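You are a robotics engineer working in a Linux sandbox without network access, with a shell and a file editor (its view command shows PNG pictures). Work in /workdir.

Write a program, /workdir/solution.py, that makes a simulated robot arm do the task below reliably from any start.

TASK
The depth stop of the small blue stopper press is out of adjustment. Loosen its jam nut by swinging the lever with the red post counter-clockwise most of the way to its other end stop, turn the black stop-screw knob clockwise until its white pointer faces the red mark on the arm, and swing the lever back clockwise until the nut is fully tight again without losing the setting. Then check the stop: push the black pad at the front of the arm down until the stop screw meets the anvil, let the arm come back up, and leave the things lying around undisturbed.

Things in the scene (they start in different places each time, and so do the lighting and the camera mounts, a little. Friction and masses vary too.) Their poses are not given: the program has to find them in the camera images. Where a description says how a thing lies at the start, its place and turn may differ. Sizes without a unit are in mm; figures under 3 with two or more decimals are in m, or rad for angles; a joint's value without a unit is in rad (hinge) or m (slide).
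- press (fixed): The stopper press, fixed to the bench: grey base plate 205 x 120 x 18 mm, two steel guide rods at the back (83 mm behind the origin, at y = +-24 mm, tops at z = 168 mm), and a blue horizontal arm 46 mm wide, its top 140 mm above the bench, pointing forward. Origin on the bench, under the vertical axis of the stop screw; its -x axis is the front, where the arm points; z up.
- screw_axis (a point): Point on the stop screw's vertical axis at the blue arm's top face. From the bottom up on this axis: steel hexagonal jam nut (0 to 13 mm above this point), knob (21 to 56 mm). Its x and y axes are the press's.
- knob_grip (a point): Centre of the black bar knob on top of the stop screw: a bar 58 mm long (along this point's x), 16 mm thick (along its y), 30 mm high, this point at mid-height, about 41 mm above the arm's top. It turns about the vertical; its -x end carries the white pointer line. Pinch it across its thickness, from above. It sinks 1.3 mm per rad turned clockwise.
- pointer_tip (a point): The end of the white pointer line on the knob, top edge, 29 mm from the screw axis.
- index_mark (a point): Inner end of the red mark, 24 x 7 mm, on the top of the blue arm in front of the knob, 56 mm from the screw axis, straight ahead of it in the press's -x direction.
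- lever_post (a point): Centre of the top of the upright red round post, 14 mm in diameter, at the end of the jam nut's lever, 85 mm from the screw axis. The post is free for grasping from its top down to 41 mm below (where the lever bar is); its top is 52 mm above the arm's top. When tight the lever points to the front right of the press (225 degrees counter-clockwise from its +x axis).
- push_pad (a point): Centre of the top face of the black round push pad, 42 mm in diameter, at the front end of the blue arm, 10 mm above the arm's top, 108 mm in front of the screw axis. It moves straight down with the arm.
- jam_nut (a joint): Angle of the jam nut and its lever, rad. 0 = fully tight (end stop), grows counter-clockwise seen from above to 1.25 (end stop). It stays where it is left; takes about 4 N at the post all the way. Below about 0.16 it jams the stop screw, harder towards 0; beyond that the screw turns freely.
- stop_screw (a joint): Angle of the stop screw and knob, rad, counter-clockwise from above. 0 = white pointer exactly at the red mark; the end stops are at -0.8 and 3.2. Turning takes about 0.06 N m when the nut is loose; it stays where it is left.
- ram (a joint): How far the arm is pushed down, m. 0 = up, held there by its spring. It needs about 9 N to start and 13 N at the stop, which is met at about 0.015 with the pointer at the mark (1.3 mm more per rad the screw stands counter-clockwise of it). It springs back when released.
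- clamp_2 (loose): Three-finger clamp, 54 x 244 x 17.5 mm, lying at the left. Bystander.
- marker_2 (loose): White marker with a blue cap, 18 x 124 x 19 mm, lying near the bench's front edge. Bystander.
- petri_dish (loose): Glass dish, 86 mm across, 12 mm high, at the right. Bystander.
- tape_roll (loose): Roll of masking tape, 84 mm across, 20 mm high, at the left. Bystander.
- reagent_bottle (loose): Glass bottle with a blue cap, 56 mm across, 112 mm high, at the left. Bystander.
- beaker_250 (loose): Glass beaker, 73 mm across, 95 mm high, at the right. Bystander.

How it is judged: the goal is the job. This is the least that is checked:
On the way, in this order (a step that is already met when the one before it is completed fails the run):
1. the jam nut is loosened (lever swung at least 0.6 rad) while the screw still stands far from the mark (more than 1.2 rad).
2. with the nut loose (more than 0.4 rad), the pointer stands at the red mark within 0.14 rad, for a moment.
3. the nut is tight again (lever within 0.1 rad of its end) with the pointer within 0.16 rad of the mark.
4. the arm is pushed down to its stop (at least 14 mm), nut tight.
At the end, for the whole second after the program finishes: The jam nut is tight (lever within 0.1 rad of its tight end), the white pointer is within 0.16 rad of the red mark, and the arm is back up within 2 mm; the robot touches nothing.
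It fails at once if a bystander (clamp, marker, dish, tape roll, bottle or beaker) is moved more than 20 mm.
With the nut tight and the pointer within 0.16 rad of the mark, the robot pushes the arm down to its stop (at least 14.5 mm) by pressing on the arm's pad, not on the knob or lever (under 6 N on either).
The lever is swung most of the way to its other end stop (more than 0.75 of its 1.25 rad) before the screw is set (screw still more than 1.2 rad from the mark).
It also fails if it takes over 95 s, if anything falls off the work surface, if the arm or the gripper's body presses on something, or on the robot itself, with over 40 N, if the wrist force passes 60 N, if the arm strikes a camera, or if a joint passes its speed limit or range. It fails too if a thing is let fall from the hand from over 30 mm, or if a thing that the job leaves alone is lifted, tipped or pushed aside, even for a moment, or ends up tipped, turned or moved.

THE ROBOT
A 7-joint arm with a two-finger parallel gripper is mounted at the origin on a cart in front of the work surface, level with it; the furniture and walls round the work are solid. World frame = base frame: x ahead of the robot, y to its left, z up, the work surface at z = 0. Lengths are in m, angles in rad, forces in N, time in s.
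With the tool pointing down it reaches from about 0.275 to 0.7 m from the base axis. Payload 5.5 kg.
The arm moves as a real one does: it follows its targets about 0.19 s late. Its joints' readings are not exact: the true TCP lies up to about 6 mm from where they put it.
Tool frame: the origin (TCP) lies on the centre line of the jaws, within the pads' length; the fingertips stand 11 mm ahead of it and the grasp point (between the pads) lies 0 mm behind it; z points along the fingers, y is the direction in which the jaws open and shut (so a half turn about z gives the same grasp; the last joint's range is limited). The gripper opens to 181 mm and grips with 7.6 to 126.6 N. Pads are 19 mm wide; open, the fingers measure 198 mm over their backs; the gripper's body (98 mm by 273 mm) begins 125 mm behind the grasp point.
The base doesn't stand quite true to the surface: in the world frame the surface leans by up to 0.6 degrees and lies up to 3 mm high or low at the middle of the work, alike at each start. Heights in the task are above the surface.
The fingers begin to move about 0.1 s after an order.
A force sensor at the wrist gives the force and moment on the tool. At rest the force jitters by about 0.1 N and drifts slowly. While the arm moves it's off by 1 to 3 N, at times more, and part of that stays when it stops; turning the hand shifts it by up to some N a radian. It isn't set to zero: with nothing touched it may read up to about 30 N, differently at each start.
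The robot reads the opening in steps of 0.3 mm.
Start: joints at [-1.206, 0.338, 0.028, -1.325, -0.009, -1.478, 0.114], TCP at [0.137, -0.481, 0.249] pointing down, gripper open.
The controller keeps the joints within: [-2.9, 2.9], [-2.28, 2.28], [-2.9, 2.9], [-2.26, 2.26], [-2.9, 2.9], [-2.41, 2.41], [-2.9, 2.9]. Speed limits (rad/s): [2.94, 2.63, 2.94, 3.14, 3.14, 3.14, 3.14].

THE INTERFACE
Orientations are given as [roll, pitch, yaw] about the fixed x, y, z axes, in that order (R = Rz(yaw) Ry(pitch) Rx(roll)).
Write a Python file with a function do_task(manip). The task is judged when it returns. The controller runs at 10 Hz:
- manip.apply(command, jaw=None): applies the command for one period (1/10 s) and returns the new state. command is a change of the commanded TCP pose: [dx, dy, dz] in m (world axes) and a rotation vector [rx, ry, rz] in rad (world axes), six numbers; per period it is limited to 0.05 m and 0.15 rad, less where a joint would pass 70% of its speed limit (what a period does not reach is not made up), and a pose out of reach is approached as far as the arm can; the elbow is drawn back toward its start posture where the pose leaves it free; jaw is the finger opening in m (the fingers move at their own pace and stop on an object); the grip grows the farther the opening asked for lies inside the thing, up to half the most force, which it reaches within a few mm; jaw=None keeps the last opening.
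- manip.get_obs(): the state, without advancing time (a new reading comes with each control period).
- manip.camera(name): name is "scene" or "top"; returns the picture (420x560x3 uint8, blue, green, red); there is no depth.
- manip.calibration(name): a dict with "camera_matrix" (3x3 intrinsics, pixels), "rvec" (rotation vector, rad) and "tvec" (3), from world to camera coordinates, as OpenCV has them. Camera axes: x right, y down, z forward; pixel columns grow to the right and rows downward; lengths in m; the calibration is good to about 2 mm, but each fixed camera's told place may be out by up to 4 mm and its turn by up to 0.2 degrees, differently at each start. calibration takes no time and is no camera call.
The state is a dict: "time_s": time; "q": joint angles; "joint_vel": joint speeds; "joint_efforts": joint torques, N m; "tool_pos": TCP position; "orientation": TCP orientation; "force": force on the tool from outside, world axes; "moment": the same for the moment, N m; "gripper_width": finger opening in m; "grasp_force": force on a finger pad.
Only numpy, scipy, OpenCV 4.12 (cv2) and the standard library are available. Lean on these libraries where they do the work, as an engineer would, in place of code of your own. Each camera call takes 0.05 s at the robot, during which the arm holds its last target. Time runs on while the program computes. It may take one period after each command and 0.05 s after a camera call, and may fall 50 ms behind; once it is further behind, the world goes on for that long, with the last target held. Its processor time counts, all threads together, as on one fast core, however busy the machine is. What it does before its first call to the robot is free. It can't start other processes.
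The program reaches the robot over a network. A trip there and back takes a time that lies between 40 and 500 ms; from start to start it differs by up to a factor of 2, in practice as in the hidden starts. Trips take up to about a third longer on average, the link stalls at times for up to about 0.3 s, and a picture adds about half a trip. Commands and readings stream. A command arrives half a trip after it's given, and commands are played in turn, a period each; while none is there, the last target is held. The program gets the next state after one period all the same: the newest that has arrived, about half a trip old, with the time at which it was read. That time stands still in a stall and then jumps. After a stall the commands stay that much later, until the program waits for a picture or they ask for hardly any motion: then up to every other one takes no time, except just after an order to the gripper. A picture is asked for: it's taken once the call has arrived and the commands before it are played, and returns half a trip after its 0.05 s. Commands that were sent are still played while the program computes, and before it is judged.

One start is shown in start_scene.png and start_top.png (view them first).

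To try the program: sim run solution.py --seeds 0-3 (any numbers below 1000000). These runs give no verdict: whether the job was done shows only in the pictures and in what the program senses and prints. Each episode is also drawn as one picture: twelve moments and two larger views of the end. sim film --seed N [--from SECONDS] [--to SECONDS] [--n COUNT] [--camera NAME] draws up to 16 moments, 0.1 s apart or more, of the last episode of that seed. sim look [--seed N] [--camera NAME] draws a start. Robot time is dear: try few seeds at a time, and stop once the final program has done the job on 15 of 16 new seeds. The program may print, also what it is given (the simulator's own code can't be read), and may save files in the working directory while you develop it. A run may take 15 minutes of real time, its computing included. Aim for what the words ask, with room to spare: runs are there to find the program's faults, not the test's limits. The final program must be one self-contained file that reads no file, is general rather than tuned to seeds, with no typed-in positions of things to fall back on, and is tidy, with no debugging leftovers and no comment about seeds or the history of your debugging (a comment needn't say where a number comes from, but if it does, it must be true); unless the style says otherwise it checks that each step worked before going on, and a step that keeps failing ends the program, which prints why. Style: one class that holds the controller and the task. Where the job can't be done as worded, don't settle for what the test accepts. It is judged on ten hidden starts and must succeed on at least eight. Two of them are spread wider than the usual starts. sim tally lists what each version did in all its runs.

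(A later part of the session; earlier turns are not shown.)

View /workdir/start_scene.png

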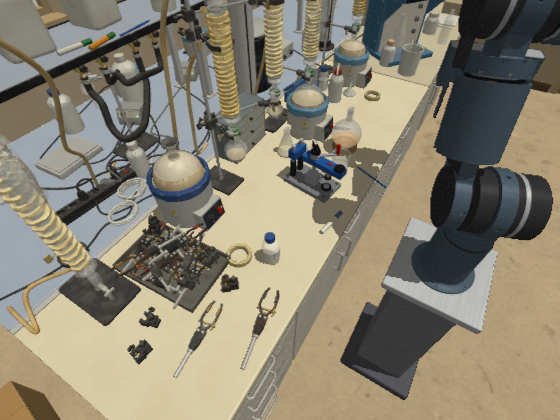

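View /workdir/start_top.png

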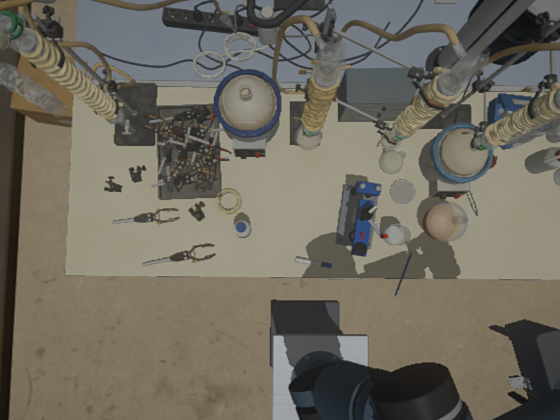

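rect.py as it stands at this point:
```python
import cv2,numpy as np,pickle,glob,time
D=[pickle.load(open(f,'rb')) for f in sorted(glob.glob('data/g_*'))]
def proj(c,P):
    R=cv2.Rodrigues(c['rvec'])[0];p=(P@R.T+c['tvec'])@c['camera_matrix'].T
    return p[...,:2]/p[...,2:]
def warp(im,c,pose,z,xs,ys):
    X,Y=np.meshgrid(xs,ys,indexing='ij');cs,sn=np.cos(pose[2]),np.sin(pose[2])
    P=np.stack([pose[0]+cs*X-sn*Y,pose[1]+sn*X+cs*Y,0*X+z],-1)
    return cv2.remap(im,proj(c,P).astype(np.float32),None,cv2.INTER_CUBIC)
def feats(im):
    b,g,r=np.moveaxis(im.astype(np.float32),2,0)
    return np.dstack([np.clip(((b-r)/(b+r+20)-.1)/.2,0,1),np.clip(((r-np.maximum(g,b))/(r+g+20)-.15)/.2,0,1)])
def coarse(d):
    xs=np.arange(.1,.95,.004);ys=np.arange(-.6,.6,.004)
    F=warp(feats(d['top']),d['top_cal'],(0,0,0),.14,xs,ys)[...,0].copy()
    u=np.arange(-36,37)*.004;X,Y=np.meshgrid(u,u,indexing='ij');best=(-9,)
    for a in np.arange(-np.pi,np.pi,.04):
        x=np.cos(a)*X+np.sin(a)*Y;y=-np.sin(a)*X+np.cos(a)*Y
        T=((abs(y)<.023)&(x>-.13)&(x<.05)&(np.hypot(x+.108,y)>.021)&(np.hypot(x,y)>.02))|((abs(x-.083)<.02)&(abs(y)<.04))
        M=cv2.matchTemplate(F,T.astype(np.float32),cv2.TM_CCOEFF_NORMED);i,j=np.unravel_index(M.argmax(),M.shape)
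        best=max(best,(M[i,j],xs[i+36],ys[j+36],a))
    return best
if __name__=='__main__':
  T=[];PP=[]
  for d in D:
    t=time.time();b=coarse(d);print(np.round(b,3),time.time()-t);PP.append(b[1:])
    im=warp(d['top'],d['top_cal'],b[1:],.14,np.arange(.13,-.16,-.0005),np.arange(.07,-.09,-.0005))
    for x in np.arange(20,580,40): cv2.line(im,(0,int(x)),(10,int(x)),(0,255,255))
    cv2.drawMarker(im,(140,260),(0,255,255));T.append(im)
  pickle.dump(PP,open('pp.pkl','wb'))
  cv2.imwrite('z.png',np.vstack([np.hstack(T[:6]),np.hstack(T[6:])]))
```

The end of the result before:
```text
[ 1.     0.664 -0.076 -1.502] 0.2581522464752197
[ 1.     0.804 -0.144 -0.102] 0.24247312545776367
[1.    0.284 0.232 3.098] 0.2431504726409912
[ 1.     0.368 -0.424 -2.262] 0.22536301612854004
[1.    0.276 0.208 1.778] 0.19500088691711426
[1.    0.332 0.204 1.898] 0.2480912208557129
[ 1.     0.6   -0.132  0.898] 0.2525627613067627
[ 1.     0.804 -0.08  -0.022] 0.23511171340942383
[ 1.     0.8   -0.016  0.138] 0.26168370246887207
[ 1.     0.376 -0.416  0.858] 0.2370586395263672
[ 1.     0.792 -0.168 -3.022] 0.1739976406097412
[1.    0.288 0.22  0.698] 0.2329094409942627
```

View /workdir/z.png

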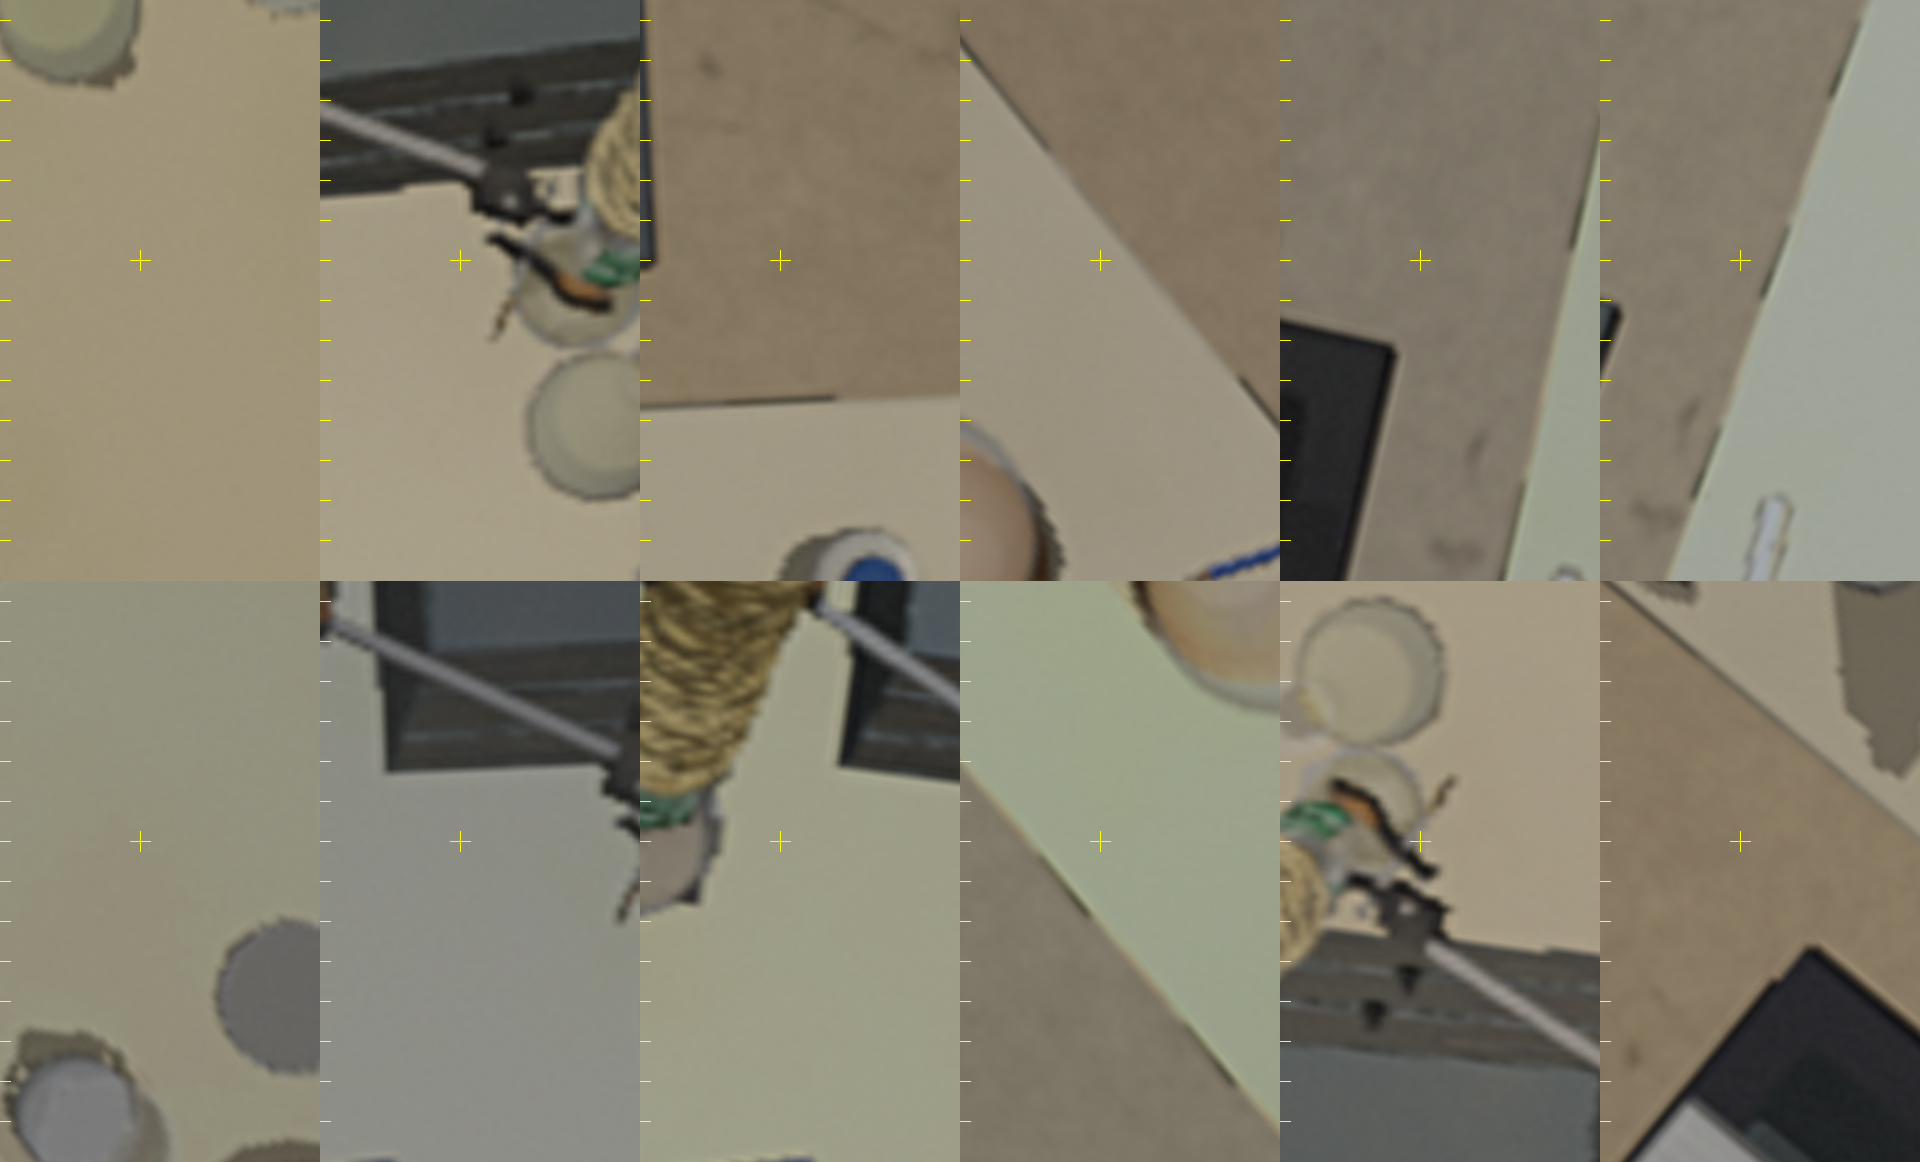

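```bash
cd /workdir; python3 - <<'E'
s=open('rect.py').read()
s=s.replace("M=cv2.matchTemplate(F,T.astype(np.float32),cv2.TM_CCOEFF_NORMED)","S=(abs(y)<.06)&(x>-.145)&(x<.125)&~T;M=cv2.matchTemplate(F,(T/T.sum()-1.5*S/S.sum()).astype(np.float32),cv2.TM_CCORR)")
open('rect.py','w').write(s)
E
python3 rect.py
```

View /workdir/z.png

```text
[0.719 0.496 0.224 0.338] 0.14261460304260254
[ 0.711  0.612  0.072 -0.062] 0.16309285163879395
[ 0.692  0.64  -0.012 -0.542] 0.13348031044006348
[ 0.738  0.66  -0.096  0.098] 0.12992048263549805
[ 0.728  0.548  0.    -0.142] 0.1302804946899414
[ 0.716  0.616 -0.024 -0.062] 0.12634682655334473
[0.759 0.612 0.064 0.018] 0.12337327003479004
[ 0.644  0.54  -0.024  0.178] 0.13013267517089844
[ 0.72   0.536 -0.044  0.258] 0.125230073928833
[ 0.709  0.58  -0.088 -0.222] 0.1250913143157959
[ 0.701  0.544 -0.112 -0.702] 0.13021326065063477
[ 0.687  0.652 -0.044 -0.862] 0.12672972679138184
```

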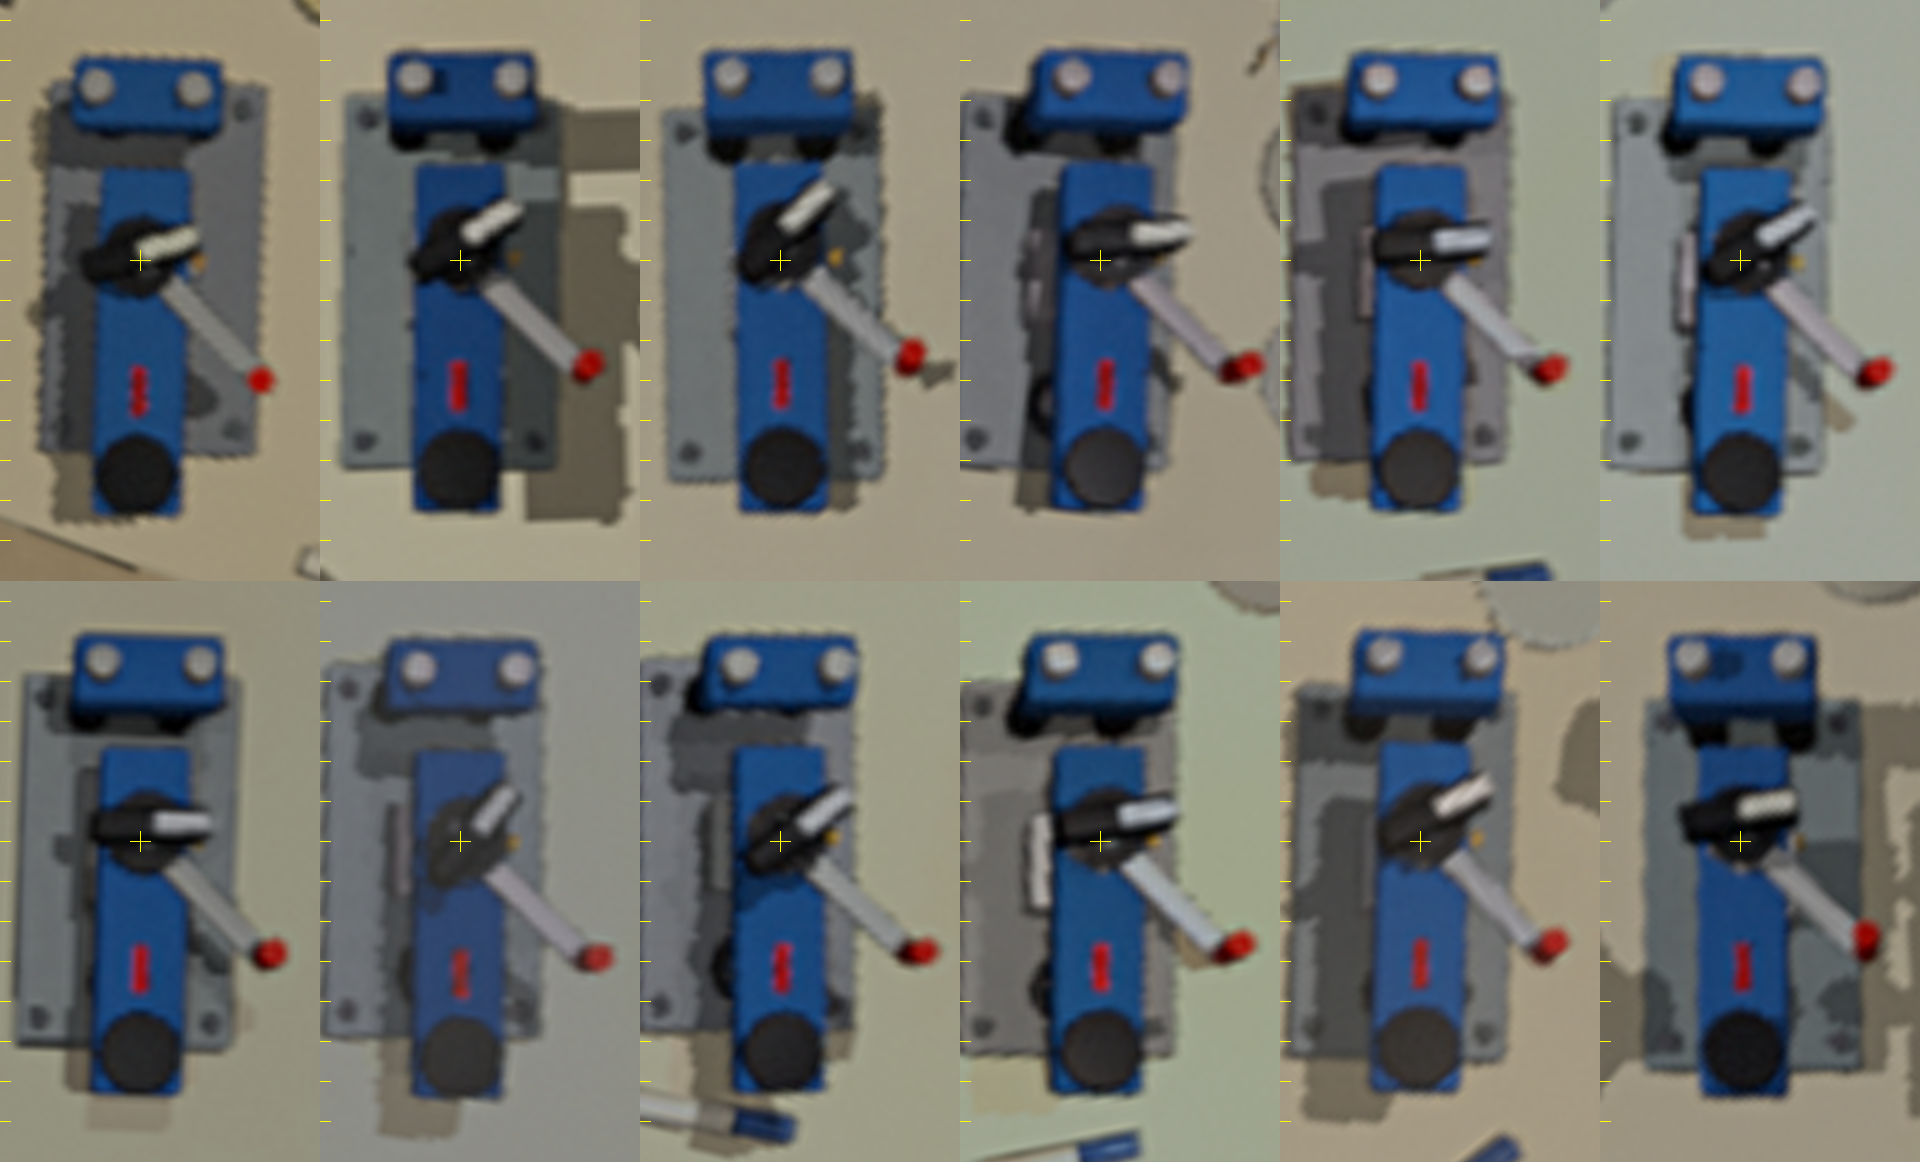

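```bash
cd /workdir; cat > fit.py <<'E'
from rect import *
from scipy.optimize import least_squares
PP=pickle.load(open('pp.pkl','rb'))
def rz(a): return np.array([[np.cos(a),-np.sin(a),0],[np.sin(a),np.cos(a),0],[0,0,1]])
def box(x0,x1,hw,z0,z1): return np.array([(x,y,z) for x in(x0,x1) for y in(-hw,hw) for z in(z0,z1)])
A=np.linspace(0,2*np.pi,16,endpoint=False)
def cyl(x,y,r,z0,z1): return np.vstack([np.c_[x+r*np.cos(A),y+r*np.sin(A),0*A+z] for z in(z0,z1)])
G0=np.array([-.130,.042,.12,.067,.099,.037,.115,.155,.009,.02,.006,.018])
def parts(nut,screw,g):
    L=rz(np.radians(225)+nut).T;K=rz(screw).T
    return [(box(g[3],g[4],g[5],g[6],g[7]),1),(cyl(.083,.024,g[8],g[7],.168),0),(cyl(.083,-.024,g[8],g[7],.168),0),
     (box(g[0],g[1],.023,g[2],.14),1),(box(-.08,-.056,.0035,.14,.1405),2),(cyl(-.108,0,.021,.14,.15),0),
     (cyl(0,0,g[11],.14,.153),0),(box(0,.09,g[10],.144,.151)@L,0),(cyl(.085,0,.007,.151,.192)@L,2),
     (cyl(0,0,g[9],.161,.166),0),(box(-.029,.029,.008,.166,.196)@K,0)]
S=4;H=48
def render(c,o,pose,nut,screw,g):
    im=np.zeros((2*H*S,2*H*S,3),np.uint8);R=rz(pose[2]).T;t=np.array([pose[0],pose[1],pose[3]])
    for V,k in parts(nut,screw,g):
        p=((proj(c,V@R+t)-o+.5)*S-.5)*16
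        cv2.fillConvexPoly(im,cv2.convexHull(np.round(p).astype(np.int32)),[(0,0,0),(255,0,0),(0,255,0)][k],cv2.LINE_AA,4)
    return cv2.resize(im,None,fx=1/S,fy=1/S,interpolation=cv2.INTER_AREA)[...,:2].astype(np.float32)/255
def gn(f,x,h,n=6):
    x=np.array(x,float);h=np.array(h)
    for _ in range(n):
        r=f(x);J=np.stack([(f(x+e)-f(x-e))/2 for e in np.diag(h)],1)
        x=x-h*np.linalg.lstsq(J,r,rcond=None)[0]
    return x,np.sum(f(x)**2)
def pointer(d,pose):
    u=np.arange(-.035,.0351,.001);W=warp(d['top'].min(2).astype(np.float32),d['top_cal'],pose,.196,u,u)
    X,Y=np.meshgrid(u,u,indexing='ij');an=np.arange(-1,3.4,.02);sc=[]
    for a in an:
        x=-np.cos(a)*X-np.sin(a)*Y;y=-np.sin(a)*X+np.cos(a)*Y
        w=np.exp(-(y/.004)**2)*(x>.004)*(x<.027);sc.append((w*W).sum()/w.sum())
    return an[np.argmax(sc)]
def mk(d,n,p0):
    c=d[n+'_cal'];o=np.round(proj(c,np.array([p0[0],p0[1],.14]))).astype(int)-H
    F=cv2.GaussianBlur(feats(d[n][o[1]:o[1]+2*H,o[0]:o[0]+2*H]),None,.7)
    return lambda pose,nut,s,g:(cv2.GaussianBlur(render(c,o,pose,nut,s,g),None,.8)-F),F
if __name__=='__main__':
  g=G0.copy();X={}
  for it in range(2):
    fs=[];V=[]
    for i,(d,p0) in enumerate(zip(D,PP)):
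        s=pointer(d,p0);out=[]
        for n in('top','scene'):
            f,F=mk(d,n,p0);t=time.time()
            x,e=gn(lambda x:f((*x[:3],0),x[3],s,g).ravel(),(*p0,0),[.001,.001,.01,.02])
            out.append(x);fs.append((f,x,s))
            if n=='top': s=pointer(d,x[:3]);p0=x[:3]
            if i<6:V.append(np.dstack([.5+f((*x[:3],0),x[3],s,g)/2,np.full(F.shape[:2],.5)]))
        print(out[0].round(4),'d',((out[1]-out[0])*1000).round(1),'screw %.2f'%s,round(e),round(time.time()-t,2))
    if it==0:g,e=gn(lambda g:np.concatenate([f((*x[:3],0),x[3],s,g).ravel() for f,x,s in fs]),g,[.001]*len(g),3);print(g.round(4))
  cv2.imwrite('z.png',cv2.resize(np.vstack([np.hstack(V[::2]),np.hstack(V[1::2])])*255,None,fx=3,fy=3))
E
python3 fit.py
```

View /workdir/z.png

```text
[0.4965 0.223  0.3075 0.0219] d [  3.6  -2.3  20.8 -19.3] screw 1.90 125 0.09
[ 0.6145  0.0716 -0.0748  0.029 ] d [ -6.3   8.7  17.1 -27.5] screw 2.20 56 0.1
[ 0.6424 -0.014  -0.5309  0.0308] d [ -7.6  -1.5  -2.  -58.1] screw 2.42 81 0.07
[ 0.6636 -0.0994  0.0766  0.0206] d [  2.3   2.9  19.1 -26.5] screw 1.76 107 0.06
[ 0.5502 -0.0008 -0.1556  0.0221] d [  6.2  -1.1  22.3 -42.5] screw 1.70 55 0.05
[ 0.6165 -0.0269 -0.0861  0.0199] d [  7.2  -4.   30.7 -65.5] screw 2.20 84 0.09
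[ 0.6133  0.062  -0.0075  0.012 ] d [ -3.   -0.7  18.9 -84.6] screw 1.68 134 0.08
[ 0.5405 -0.0248  0.1728  0.0125] d [  3.5  -0.1  28.  -47.9] screw 2.48 100 0.08
[ 0.5385 -0.0442  0.2619  0.0246] d [ -8.6   3.5  23.8 -23.4] screw 2.24 47 0.06
[ 0.5821 -0.0889 -0.2268  0.0167] d [   8.6   -5.6   16.4 -131.2] screw 1.78 158 0.05
[ 0.5455 -0.116  -0.7318  0.0095] d [ -1.5  -3.8 -30.  -43.3] screw 2.14 124 0.09
[ 0.6522 -0.0462 -0.8624  0.0402] d [  1.9   0.4   2.4 -36.5] screw 1.84 78 0.08
[-0.1264  0.0443  0.1233  0.0661  0.0975  0.035   0.1163  0.1472  0.0073
  0.0187  0.0073  0.0177]
[0.4968 0.2231 0.3078 0.0213] d [  3.2  -1.5  14.6 -10.9] screw 1.90 118 0.04
[ 0.6148  0.0717 -0.0733  0.0289] d [-7.   9.5 10.2 -9.4] screw 2.18 38 0.04
[ 0.6427 -0.0141 -0.5298  0.0311] d [ -7.7  -1.   -3.8 -46.5] screw 2.40 43 0.04
[ 0.6639 -0.0991  0.0769  0.0219] d [  1.4   3.8  10.8 -10.6] screw 1.74 104 0.05
[ 0.5506 -0.0008 -0.1555  0.0217] d [  5.2  -0.1  14.9 -18.9] screw 1.68 46 0.05
[ 0.6167 -0.0267 -0.0852  0.0231] d [  6.8  -3.8  19.4 -52.6] screw 2.18 50 0.05
[ 0.6137  0.0621 -0.0076  0.0132] d [ -3.8  -0.8  10.1 -66.6] screw 1.66 85 0.05
[ 0.5407 -0.0247  0.1734  0.0127] d [  3.4  -0.4  10.8 -34.2] screw 2.46 72 0.05
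[ 0.5387 -0.044   0.262   0.0256] d [-9.2  4.5 12.6 -9.8] screw 2.22 45 0.05
[ 0.5824 -0.0888 -0.2269  0.0189] d [   8.1   -5.9    4.8 -119.1] screw 1.76 110 0.04
[ 0.5458 -0.1162 -0.7311  0.0131] d [ -1.3  -3.3 -20.1 -46.6] screw 2.12 80 0.05
[ 0.6523 -0.0464 -0.8627  0.0409] d [  1.7   1.5   8.6 -31.4] screw 1.82 69 0.05
[ WARN:0@6.382] global loadsave.cpp:1063 imwrite_ Unsupported depth image for selected encoder is fallbacked to CV_8U.
```

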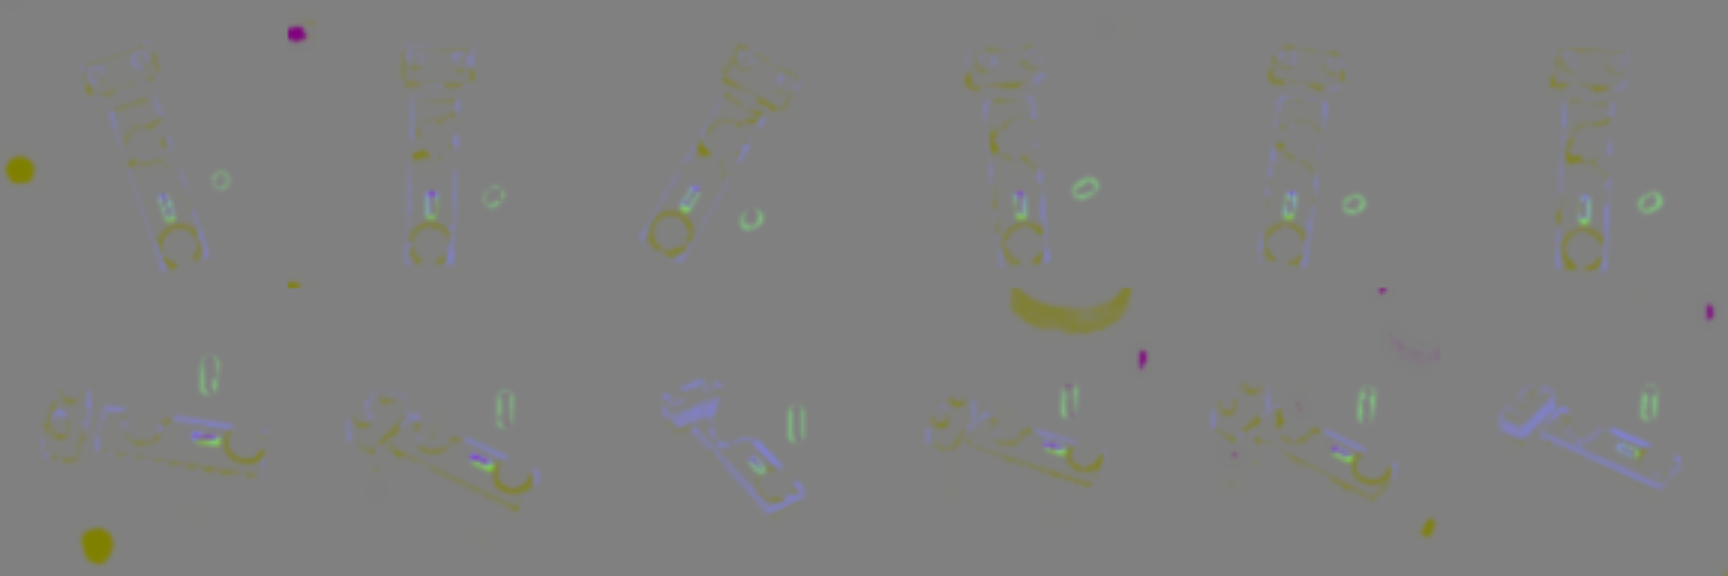

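```bash
cd /workdir; cat > obst.py <<'E'
from rect import *
d=D[6];out=[]
for n,(y0,y1,x0,x1) in dict(top=(0,240,270,550),scene=(0,240,160,440)).items():
    k=4;im=cv2.resize(d[n][y0:y1,x0:x1],None,fx=k,fy=k,interpolation=cv2.INTER_CUBIC)
    for u in range(x0+10,x1,20): cv2.putText(im,str(u),((u-x0)*k,12),0,.4,(0,255,0));cv2.line(im,((u-x0)*k,0),((u-x0)*k,25),(0,255,0))
    for v in range(20,y1,20): cv2.putText(im,str(v),(0,(v-y0)*k),0,.4,(0,255,0));cv2.line(im,(0,(v-y0)*k),(30,(v-y0)*k),(0,255,0))
    out.append(im)
cv2.imwrite('z.png',np.hstack(out))
E
python3 obst.py
```

View /workdir/z.png

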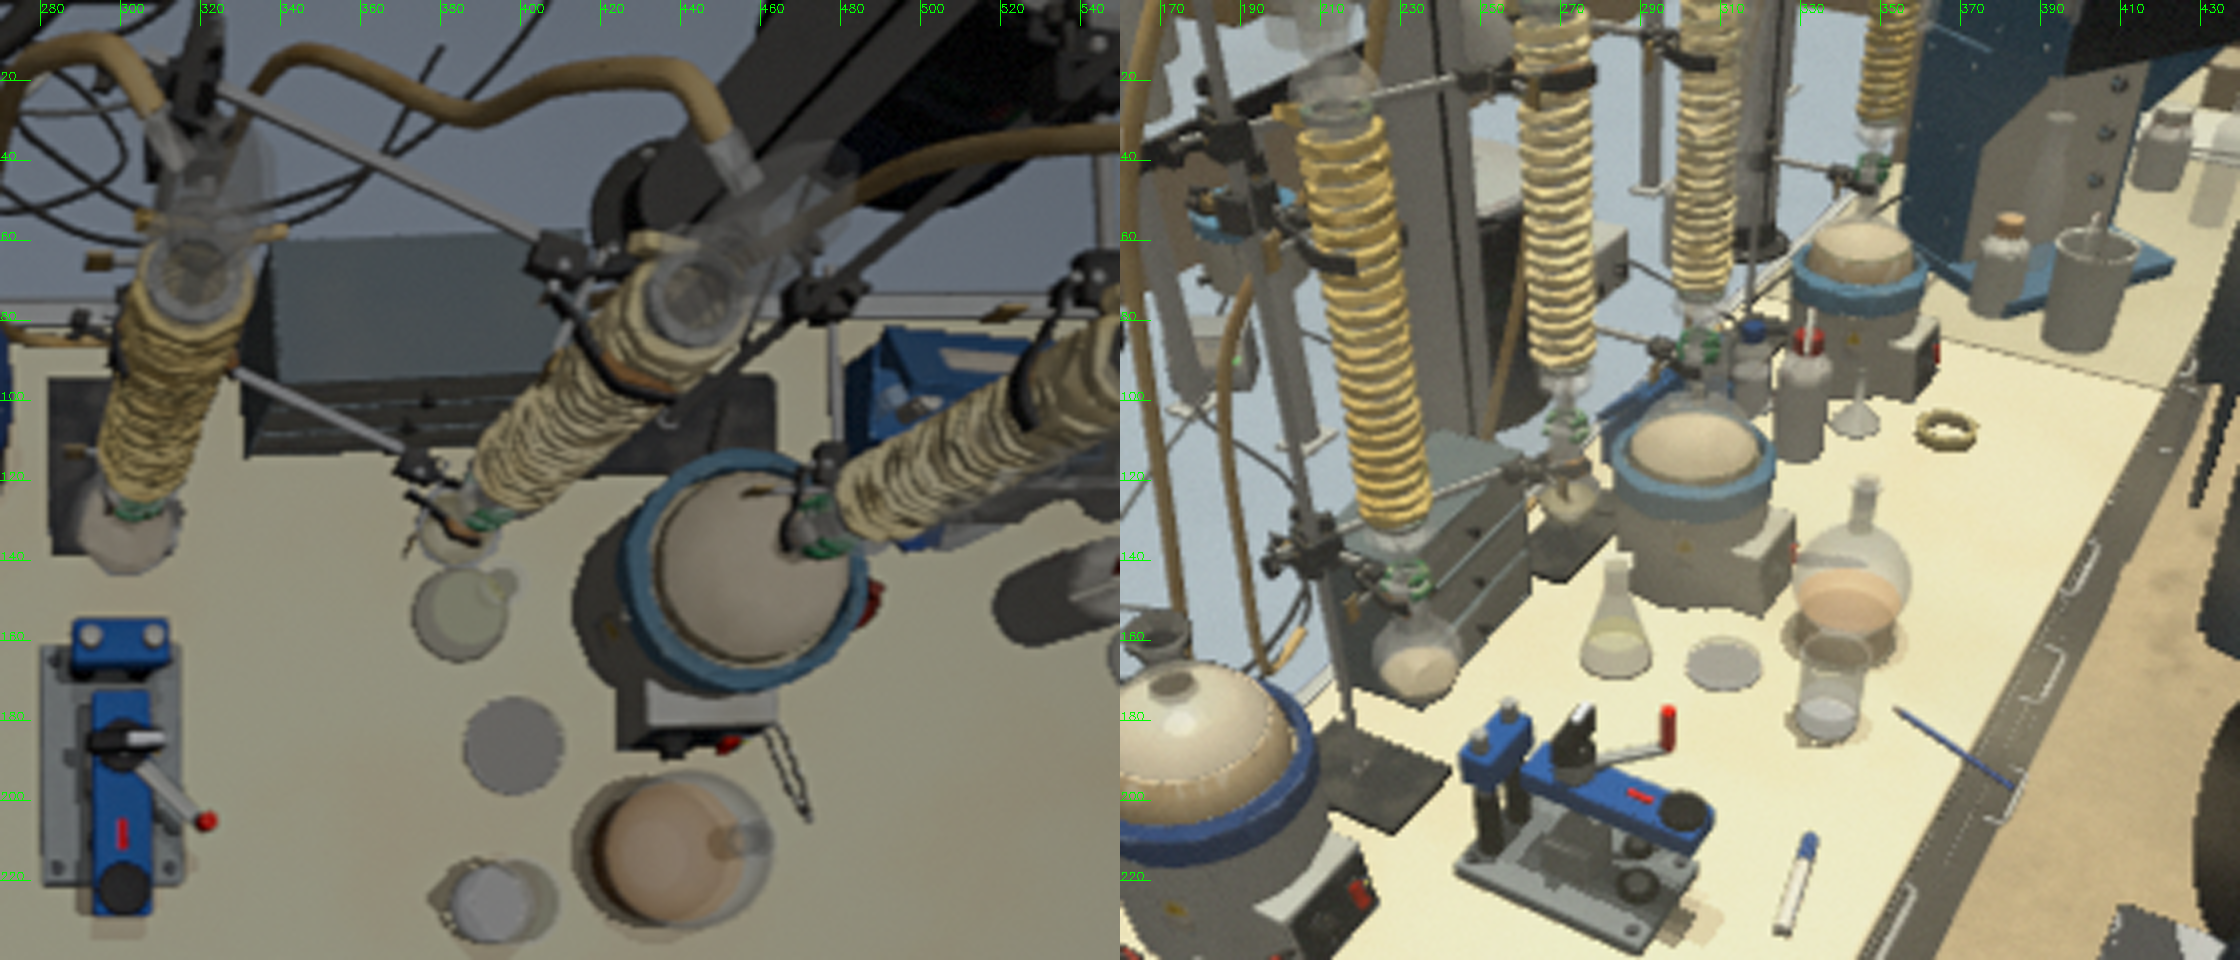

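```bash
cd /workdir; cat > tri.py <<'E'
from rect import *
d=D[6]
def P(c): return c['camera_matrix']@np.c_[cv2.Rodrigues(c['rvec'])[0],c['tvec']]
for n,a,b in [('c1 clip',(303,127),(231,145)),('c1 top',(319,67),(214,27)),('c2 clip',(390,130),(271,106)),('c3 clip',(476,133),(304,86)),('flask top',(457,210),(346,121)),('erl top',(395,146),(284,141)),('mantle',(457,142),(304,112))]:
    X=cv2.triangulatePoints(P(d['top_cal']),P(d['scene_cal']),np.array(a,float),np.array(b,float));print(n,(X[:3]/X[3]).ravel().round(3))
E
python3 tri.py
```

```text
c1 clip [0.763 0.062 0.287]
c1 top [0.777 0.054 0.648]
c2 clip [ 0.744 -0.169  0.319]
c3 clip [ 0.739 -0.42   0.286]
flask top [ 0.53  -0.4    0.193]
erl top [ 0.74  -0.243  0.119]
mantle [ 0.739 -0.422  0.163]
```

```bash
cd /workdir; cat > exp1.py <<'E'
import numpy as np, pickle, cv2
from scipy.spatial.transform import Rotation as Ro
def do_task(m):
    o=m.get_obs();p=o['tool_pos'].copy();yaw=o['orientation'][2];log=[];pics=[]
    def go(t,y,n,jaw=None,w=8):
        nonlocal p,yaw
        s=np.linspace(0,1,n+1);s=np.diff(3*s**2-2*s**3);dp=np.array(t)-p;dy=y-yaw
        for k in list(s)+[0]*w:
            p=p+dp*k;yaw+=dy*k;o=m.apply([*(dp*k),0,0,dy*k],jaw);log.append((p,yaw,o))
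        print((o['tool_pos']-p).round(5),o['orientation'].round(4),yaw,o['q'].round(2),o['force'].round(1),o['gripper_width'],o['time_s'])
    def pic(): pics.append({n:m.camera(n) for n in('top','scene')}|{'obs':m.get_obs()})
    go([.3,-.35,.32],-.8,15,w=0);go([.42,.1,.30],0,25);pic()
    go([.42,.1,.30],0,2,jaw=0.0,w=25);pic()
    go([.42,.1,.30],1.57,20,jaw=.04);pic()
    go([.42,.1,.30],2.7,15,w=15);pic()
    pickle.dump((log,pics,{n:m.calibration(n) for n in('top','scene')}),open('e1.pkl','wb'))
E
sim run exp1.py --seeds 0; python3 -c "
import pickle,cv2,numpy as np
l,p,c=pickle.load(open('e1.pkl','rb'))
cv2.imwrite('z.png',np.vstack([np.hstack([x[n] for x in p]) for n in('top','scene')]))
for a,y,o in l[::2]:print(o['time_s'],((o['tool_pos']-a)*1000).round(1),round(o['orientation'][2]-y,3),o['force'].round(1),o['moment'].round(2),round(o['gripper_width'],4),round(o['grasp_force'],1))"
```

View /workdir/z.png

```text
seed 0: ran (15.59 s)
  peaks (forces smoothed over 0.04 s; joint_speed as a share of its limit): {'wrist_N': 1.14, 'joint_speed': 0.37}
  printed:
    [-0.01164 -0.00936 -0.00529] [-3.1414e+00  1.1000e-03 -8.3510e-01] -0.7999999999999995 [-0.91  0.21  0.17 -1.31 -0.03 -1.63  0.09] [  3.4   7.2 -11. ] 0.180958 1.475
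    [ 0.00071 -0.00039  0.00048] [ 3.1416e+00 -1.6000e-03 -1.3000e-03] 2.0599841277224584e-16 [ 0.1   0.11  0.3  -1.47 -0.03 -1.56  0.4 ] [  2.3   6.  -11.3] 0.180958 4.775
    [ 2.0e-05 -3.3e-04  4.3e-04] [-3.1415e+00  0.0000e+00 -1.0000e-04] 0.0 [ 0.28  0.15  0.09 -1.42 -0.01 -1.57  0.37] [  2.6   6.3 -11.3] 0.000346 7.725
    [-0.00082 -0.00071  0.00057] [-3.1416e+00  4.0000e-04  1.5700e+00] 1.5700000000000003 [ 0.28  0.15  0.09 -1.42 -0.01 -1.57 -1.2 ] [  2.8   5.5 -11. ] 0.040136 10.7667
    [-9.0e-05 -5.7e-04  2.5e-04] [-3.141e+00  1.000e-04  2.700e+00] 2.6999999999999997 [ 0.31  0.16  0.06 -1.41 -0.01 -1.57 -2.33] [  3.6   5.6 -11. ] 0.040136 14.0167
seed 0 drawn, picture: /workdir/pics/film_13_0.png
1 run
0.075 [-2.1 -1.7 -0.9] -0.006 [  3.6   6.7 -11.2] [ 0.23 -0.03  0.07] 0.181 0.0
0.275 [-15.9 -13.4  -6.5] -0.049 [  3.    5.9 -11.6] [0.19 0.05 0.06] 0.181 0.0
0.475 [-26.9 -23.2 -10.9] -0.086 [  3.6   6.3 -11.9] [0.23 0.03 0.06] 0.181 0.0
0.675 [-33.6 -28.3 -14. ] -0.105 [  2.1   6.9 -11.2] [0.21 0.03 0.06] 0.181 0.0
0.875 [-35.7 -30.  -15. ] -0.111 [  3.    6.6 -11.5] [0.21 0.01 0.06] 0.181 0.0
1.075 [-34.3 -25.3 -15.8] -0.101 [  3.2   7.3 -10.9] [ 0.19 -0.02  0.06] 0.181 0.0
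1.275 [-26.  -19.1 -12.1] -0.076 [  3.1   6.8 -10.7] [ 0.19 -0.05  0.05] 0.181 0.0
1.475 [-11.6  -9.4  -5.3] -0.035 [  3.4   7.2 -11. ] [ 0.22 -0.04  0.06] 0.181 0.0
1.675 [-3.6 -9.4 -0.4] -0.019 [  3.    6.8 -11.1] [ 0.18 -0.03  0.05] 0.181 0.0
1.875 [ -3.5 -25.2   3.5] -0.038 [  3.8   6.  -10.8] [ 0.11 -0.08  0.04] 0.181 0.0
2.075 [-10.6 -38.4   3.2] -0.063 [  2.7   6.1 -11.5] [0.13 0.02 0.05] 0.181 0.0
2.275 [-14.3 -49.7   3.5] -0.087 [  3.2   6.8 -10.9] [0.16 0.   0.03] 0.181 0.0
2.475 [-17.2 -58.7   4.1] -0.105 [  2.5   6.5 -11.4] [ 0.13 -0.01  0.02] 0.181 0.0
2.675 [-17.8 -63.5   4.5] -0.112 [  3.1   6.8 -11.5] [ 0.16 -0.    0.04] 0.181 0.0
2.875 [-17.8 -65.3   4.7] -0.115 [  3.2   6.2 -11.3] [ 0.14 -0.02  0.01] 0.181 0.0
3.075 [-17.  -63.9   4.7] -0.111 [  2.9   7.3 -10.7] [ 0.14 -0.02  0.01] 0.181 0.0
3.275 [-15.4 -58.9   5.3] -0.102 [  3.2   6.6 -10.7] [ 0.15 -0.04  0.02] 0.181 0.0
3.475 [-17.5 -49.1   3.4] -0.087 [  2.3   6.7 -12.1] [0.14 0.02 0.  ] 0.181 0.0
3.675 [-15.  -37.5   2.3] -0.066 [  2.2   6.6 -11.3] [ 0.16 -0.05  0.  ] 0.181 0.0
3.875 [-11.2 -22.9   1.5] -0.039 [  3.    7.2 -11.3] [ 0.18 -0.04  0.  ] 0.181 0.0
4.075 [-3.6 -4.8  1. ] -0.006 [  3.2   6.7 -10.8] [ 0.16 -0.09  0.01] 0.181 0.0
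4.275 [-0.6  0.2  0.2] 0.002 [  3.    6.4 -11.1] [ 0.11 -0.06 -0.  ] 0.181 0.0
4.475 [ 0.4 -0.3  0.6] -0.003 [  2.7   6.5 -11.6] [ 0.11 -0.04 -0.01] 0.181 0.0
4.675 [ 0.9 -0.1  0.5] -0.002 [  2.4   6.3 -11.5] [ 0.11 -0.04  0.  ] 0.181 0.0
5.125 [ 0.4 -0.9  0.5] -0.0 [  2.2   6.3 -11.5] [ 0.11 -0.05  0.  ] 0.181 0.0
5.325 [ 0.5 -1.2  0.7] -0.0 [  2.5   6.3 -11.6] [ 0.1  -0.04  0.01] 0.1571 0.0
5.525 [ 0.3 -1.1  0.5] -0.0 [  2.6   6.1 -11.3] [ 0.11 -0.05 -0.01] 0.1142 0.0
5.725 [ 0.1 -0.5  0.4] 0.0 [  2.7   6.1 -11.3] [ 0.1  -0.05 -0.01] 0.0706 0.0
5.925 [ 0.1 -0.4  0.4] -0.0 [  2.7   6.3 -11.3] [ 0.11 -0.06 -0.01] 0.027 0.0
6.125 [ 0.1 -0.4  0.4] -0.0 [  2.7   6.3 -11.4] [ 0.11 -0.05  0.01] 0.0007 0.0
6.325 [ 0.  -0.3  0.4] -0.0 [  2.7   6.2 -11.3] [ 0.11 -0.06 -0.01] 0.0003 0.0
6.525 [ 0.  -0.3  0.4] -0.0 [  2.6   6.3 -11.4] [ 0.11 -0.05  0.  ] 0.0003 0.0
6.725 [ 0.  -0.3  0.4] -0.0 [  2.8   6.3 -11.3] [ 0.11 -0.05 -0.  ] 0.0003 0.0
6.925 [ 0.  -0.3  0.4] -0.0 [  2.6   6.5 -11.4] [ 0.1  -0.06  0.01] 0.0003 0.0
7.125 [ 0.  -0.3  0.4] -0.0 [  2.6   6.2 -11.4] [ 0.1  -0.05  0.  ] 0.0003 0.0
7.325 [ 0.  -0.3  0.4] -0.0 [  2.7   6.4 -11.3] [ 0.11 -0.05 -0.01] 0.0003 0.0
7.525 [ 0.  -0.3  0.4] -0.0 [  2.7   6.3 -11.4] [ 0.1  -0.06  0.  ] 0.0003 0.0
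7.725 [ 0.  -0.3  0.4] -0.0 [  2.6   6.3 -11.3] [ 0.11 -0.06  0.  ] 0.0003 0.0
8.1667 [ 0.  -0.2  0.4] -0.041 [  2.6   6.5 -11.3] [ 0.12 -0.07 -0.02] 0.0052 0.0
8.3667 [ 0.  -0.4  0.4] -0.12 [  2.5   5.8 -11.3] [ 0.1  -0.06 -0.03] 0.0377 0.0
8.5667 [ 0.  -0.4  0.4] -0.189 [  2.9   6.2 -11.4] [ 0.11 -0.07 -0.02] 0.0401 0.0
8.7667 [ 0.1 -0.6  0.4] -0.239 [  3.2   5.9 -11.4] [ 0.08 -0.08 -0.04] 0.0401 0.0
8.9667 [0.7 0.2 0.3] -0.266 [  2.2   5.2 -10.7] [ 0.11 -0.11 -0.03] 0.0401 0.0
9.1667 [1.4 1.1 0.1] -0.271 [  2.8   5.7 -11.2] [ 0.1  -0.14 -0.05] 0.0401 0.0
9.3667 [2.1 1.9 0.1] -0.254 [  2.8   5.8 -11.5] [ 0.11 -0.16 -0.05] 0.0401 0.0
9.5667 [2.7 2.5 0.9] -0.216 [  2.8   5.4 -11. ] [ 0.12 -0.15 -0.05] 0.0401 0.0
9.7667 [2.4 2.6 0.7] -0.155 [  2.4   5.6 -11.1] [ 0.12 -0.17 -0.05] 0.0401 0.0
9.9667 [2.4 2.6 0.6] -0.072 [  2.3   5.2 -11.6] [ 0.12 -0.18 -0.04] 0.0401 0.0
10.1667 [2.3 2.8 0.6] -0.013 [  3.1   6.  -11.2] [ 0.17 -0.2  -0.05] 0.0401 0.0
10.3667 [ 0.6  1.1 -0.1] -0.002 [  2.8   4.8 -11.2] [ 0.11 -0.19 -0.04] 0.0401 0.0
10.5667 [-0.1  0.   0.4] -0.0 [  2.9   5.4 -11.2] [ 0.15 -0.2  -0.05] 0.0401 0.0
10.7667 [-0.8 -0.7  0.6] 0.0 [  2.8   5.5 -11. ] [ 0.16 -0.2  -0.06] 0.0401 0.0
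11.2167 [-0.6 -1.2  0.3] -0.051 [  2.6   5.6 -11.8] [ 0.16 -0.18 -0.06] 0.0401 0.0
11.4167 [ 0.  -1.3  0.3] -0.144 [  3.    4.9 -11.7] [ 0.17 -0.19 -0.05] 0.0401 0.0
11.6167 [ 0.  -1.3  0.3] -0.216 [  2.8   5.1 -11. ] [ 0.19 -0.2  -0.07] 0.0401 0.0
11.8167 [ 0.3 -1.3  0.3] -0.254 [  2.9   4.9 -11.1] [ 0.2  -0.21 -0.06] 0.0401 0.0
12.0167 [ 1.1 -0.1  0.1] -0.253 [  3.3   4.6 -11.7] [ 0.19 -0.21 -0.03] 0.0401 0.0
12.2167 [ 1.7  0.6 -0.1] -0.215 [  3.4   5.1 -10.9] [ 0.24 -0.18 -0.04] 0.0401 0.0
12.4167 [2.1 1.  0.1] -0.14 [  3.    5.8 -11.4] [ 0.26 -0.18 -0.02] 0.0401 0.0
12.6167 [2.1 1.1 0.3] -0.042 [  3.7   5.5 -11. ] [ 0.27 -0.19 -0.01] 0.0401 0.0
12.8167 [2.  1.4 0.3] -0.006 [  4.    5.8 -11.5] [ 0.3  -0.2  -0.02] 0.0401 0.0
13.0167 [0.7 0.1 0.5] -0.001 [  4.1   5.  -11.2] [ 0.24 -0.19  0.  ] 0.0401 0.0
13.2167 [ 0.  -0.7  0.7] -0.0 [  3.9   5.4 -11. ] [ 0.26 -0.19 -0.01] 0.0401 0.0
13.4167 [-0.6 -1.4  0.8] 0.0 [  3.5   5.5 -11.1] [ 0.28 -0.18  0.  ] 0.0401 0.0
13.6167 [-1.2 -2.1  0.6] 0.0 [  3.6   5.5 -11.2] [ 0.27 -0.18 -0.01] 0.0401 0.0
13.8167 [-0.6 -1.1  0. ] -0.0 [  4.    5.3 -11.2] [ 0.27 -0.2  -0.01] 0.0401 0.0
14.0167 [-0.1 -0.6  0.2] -0.0 [  3.6   5.6 -11. ] [ 0.29 -0.18 -0.01] 0.0401 0.0
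```

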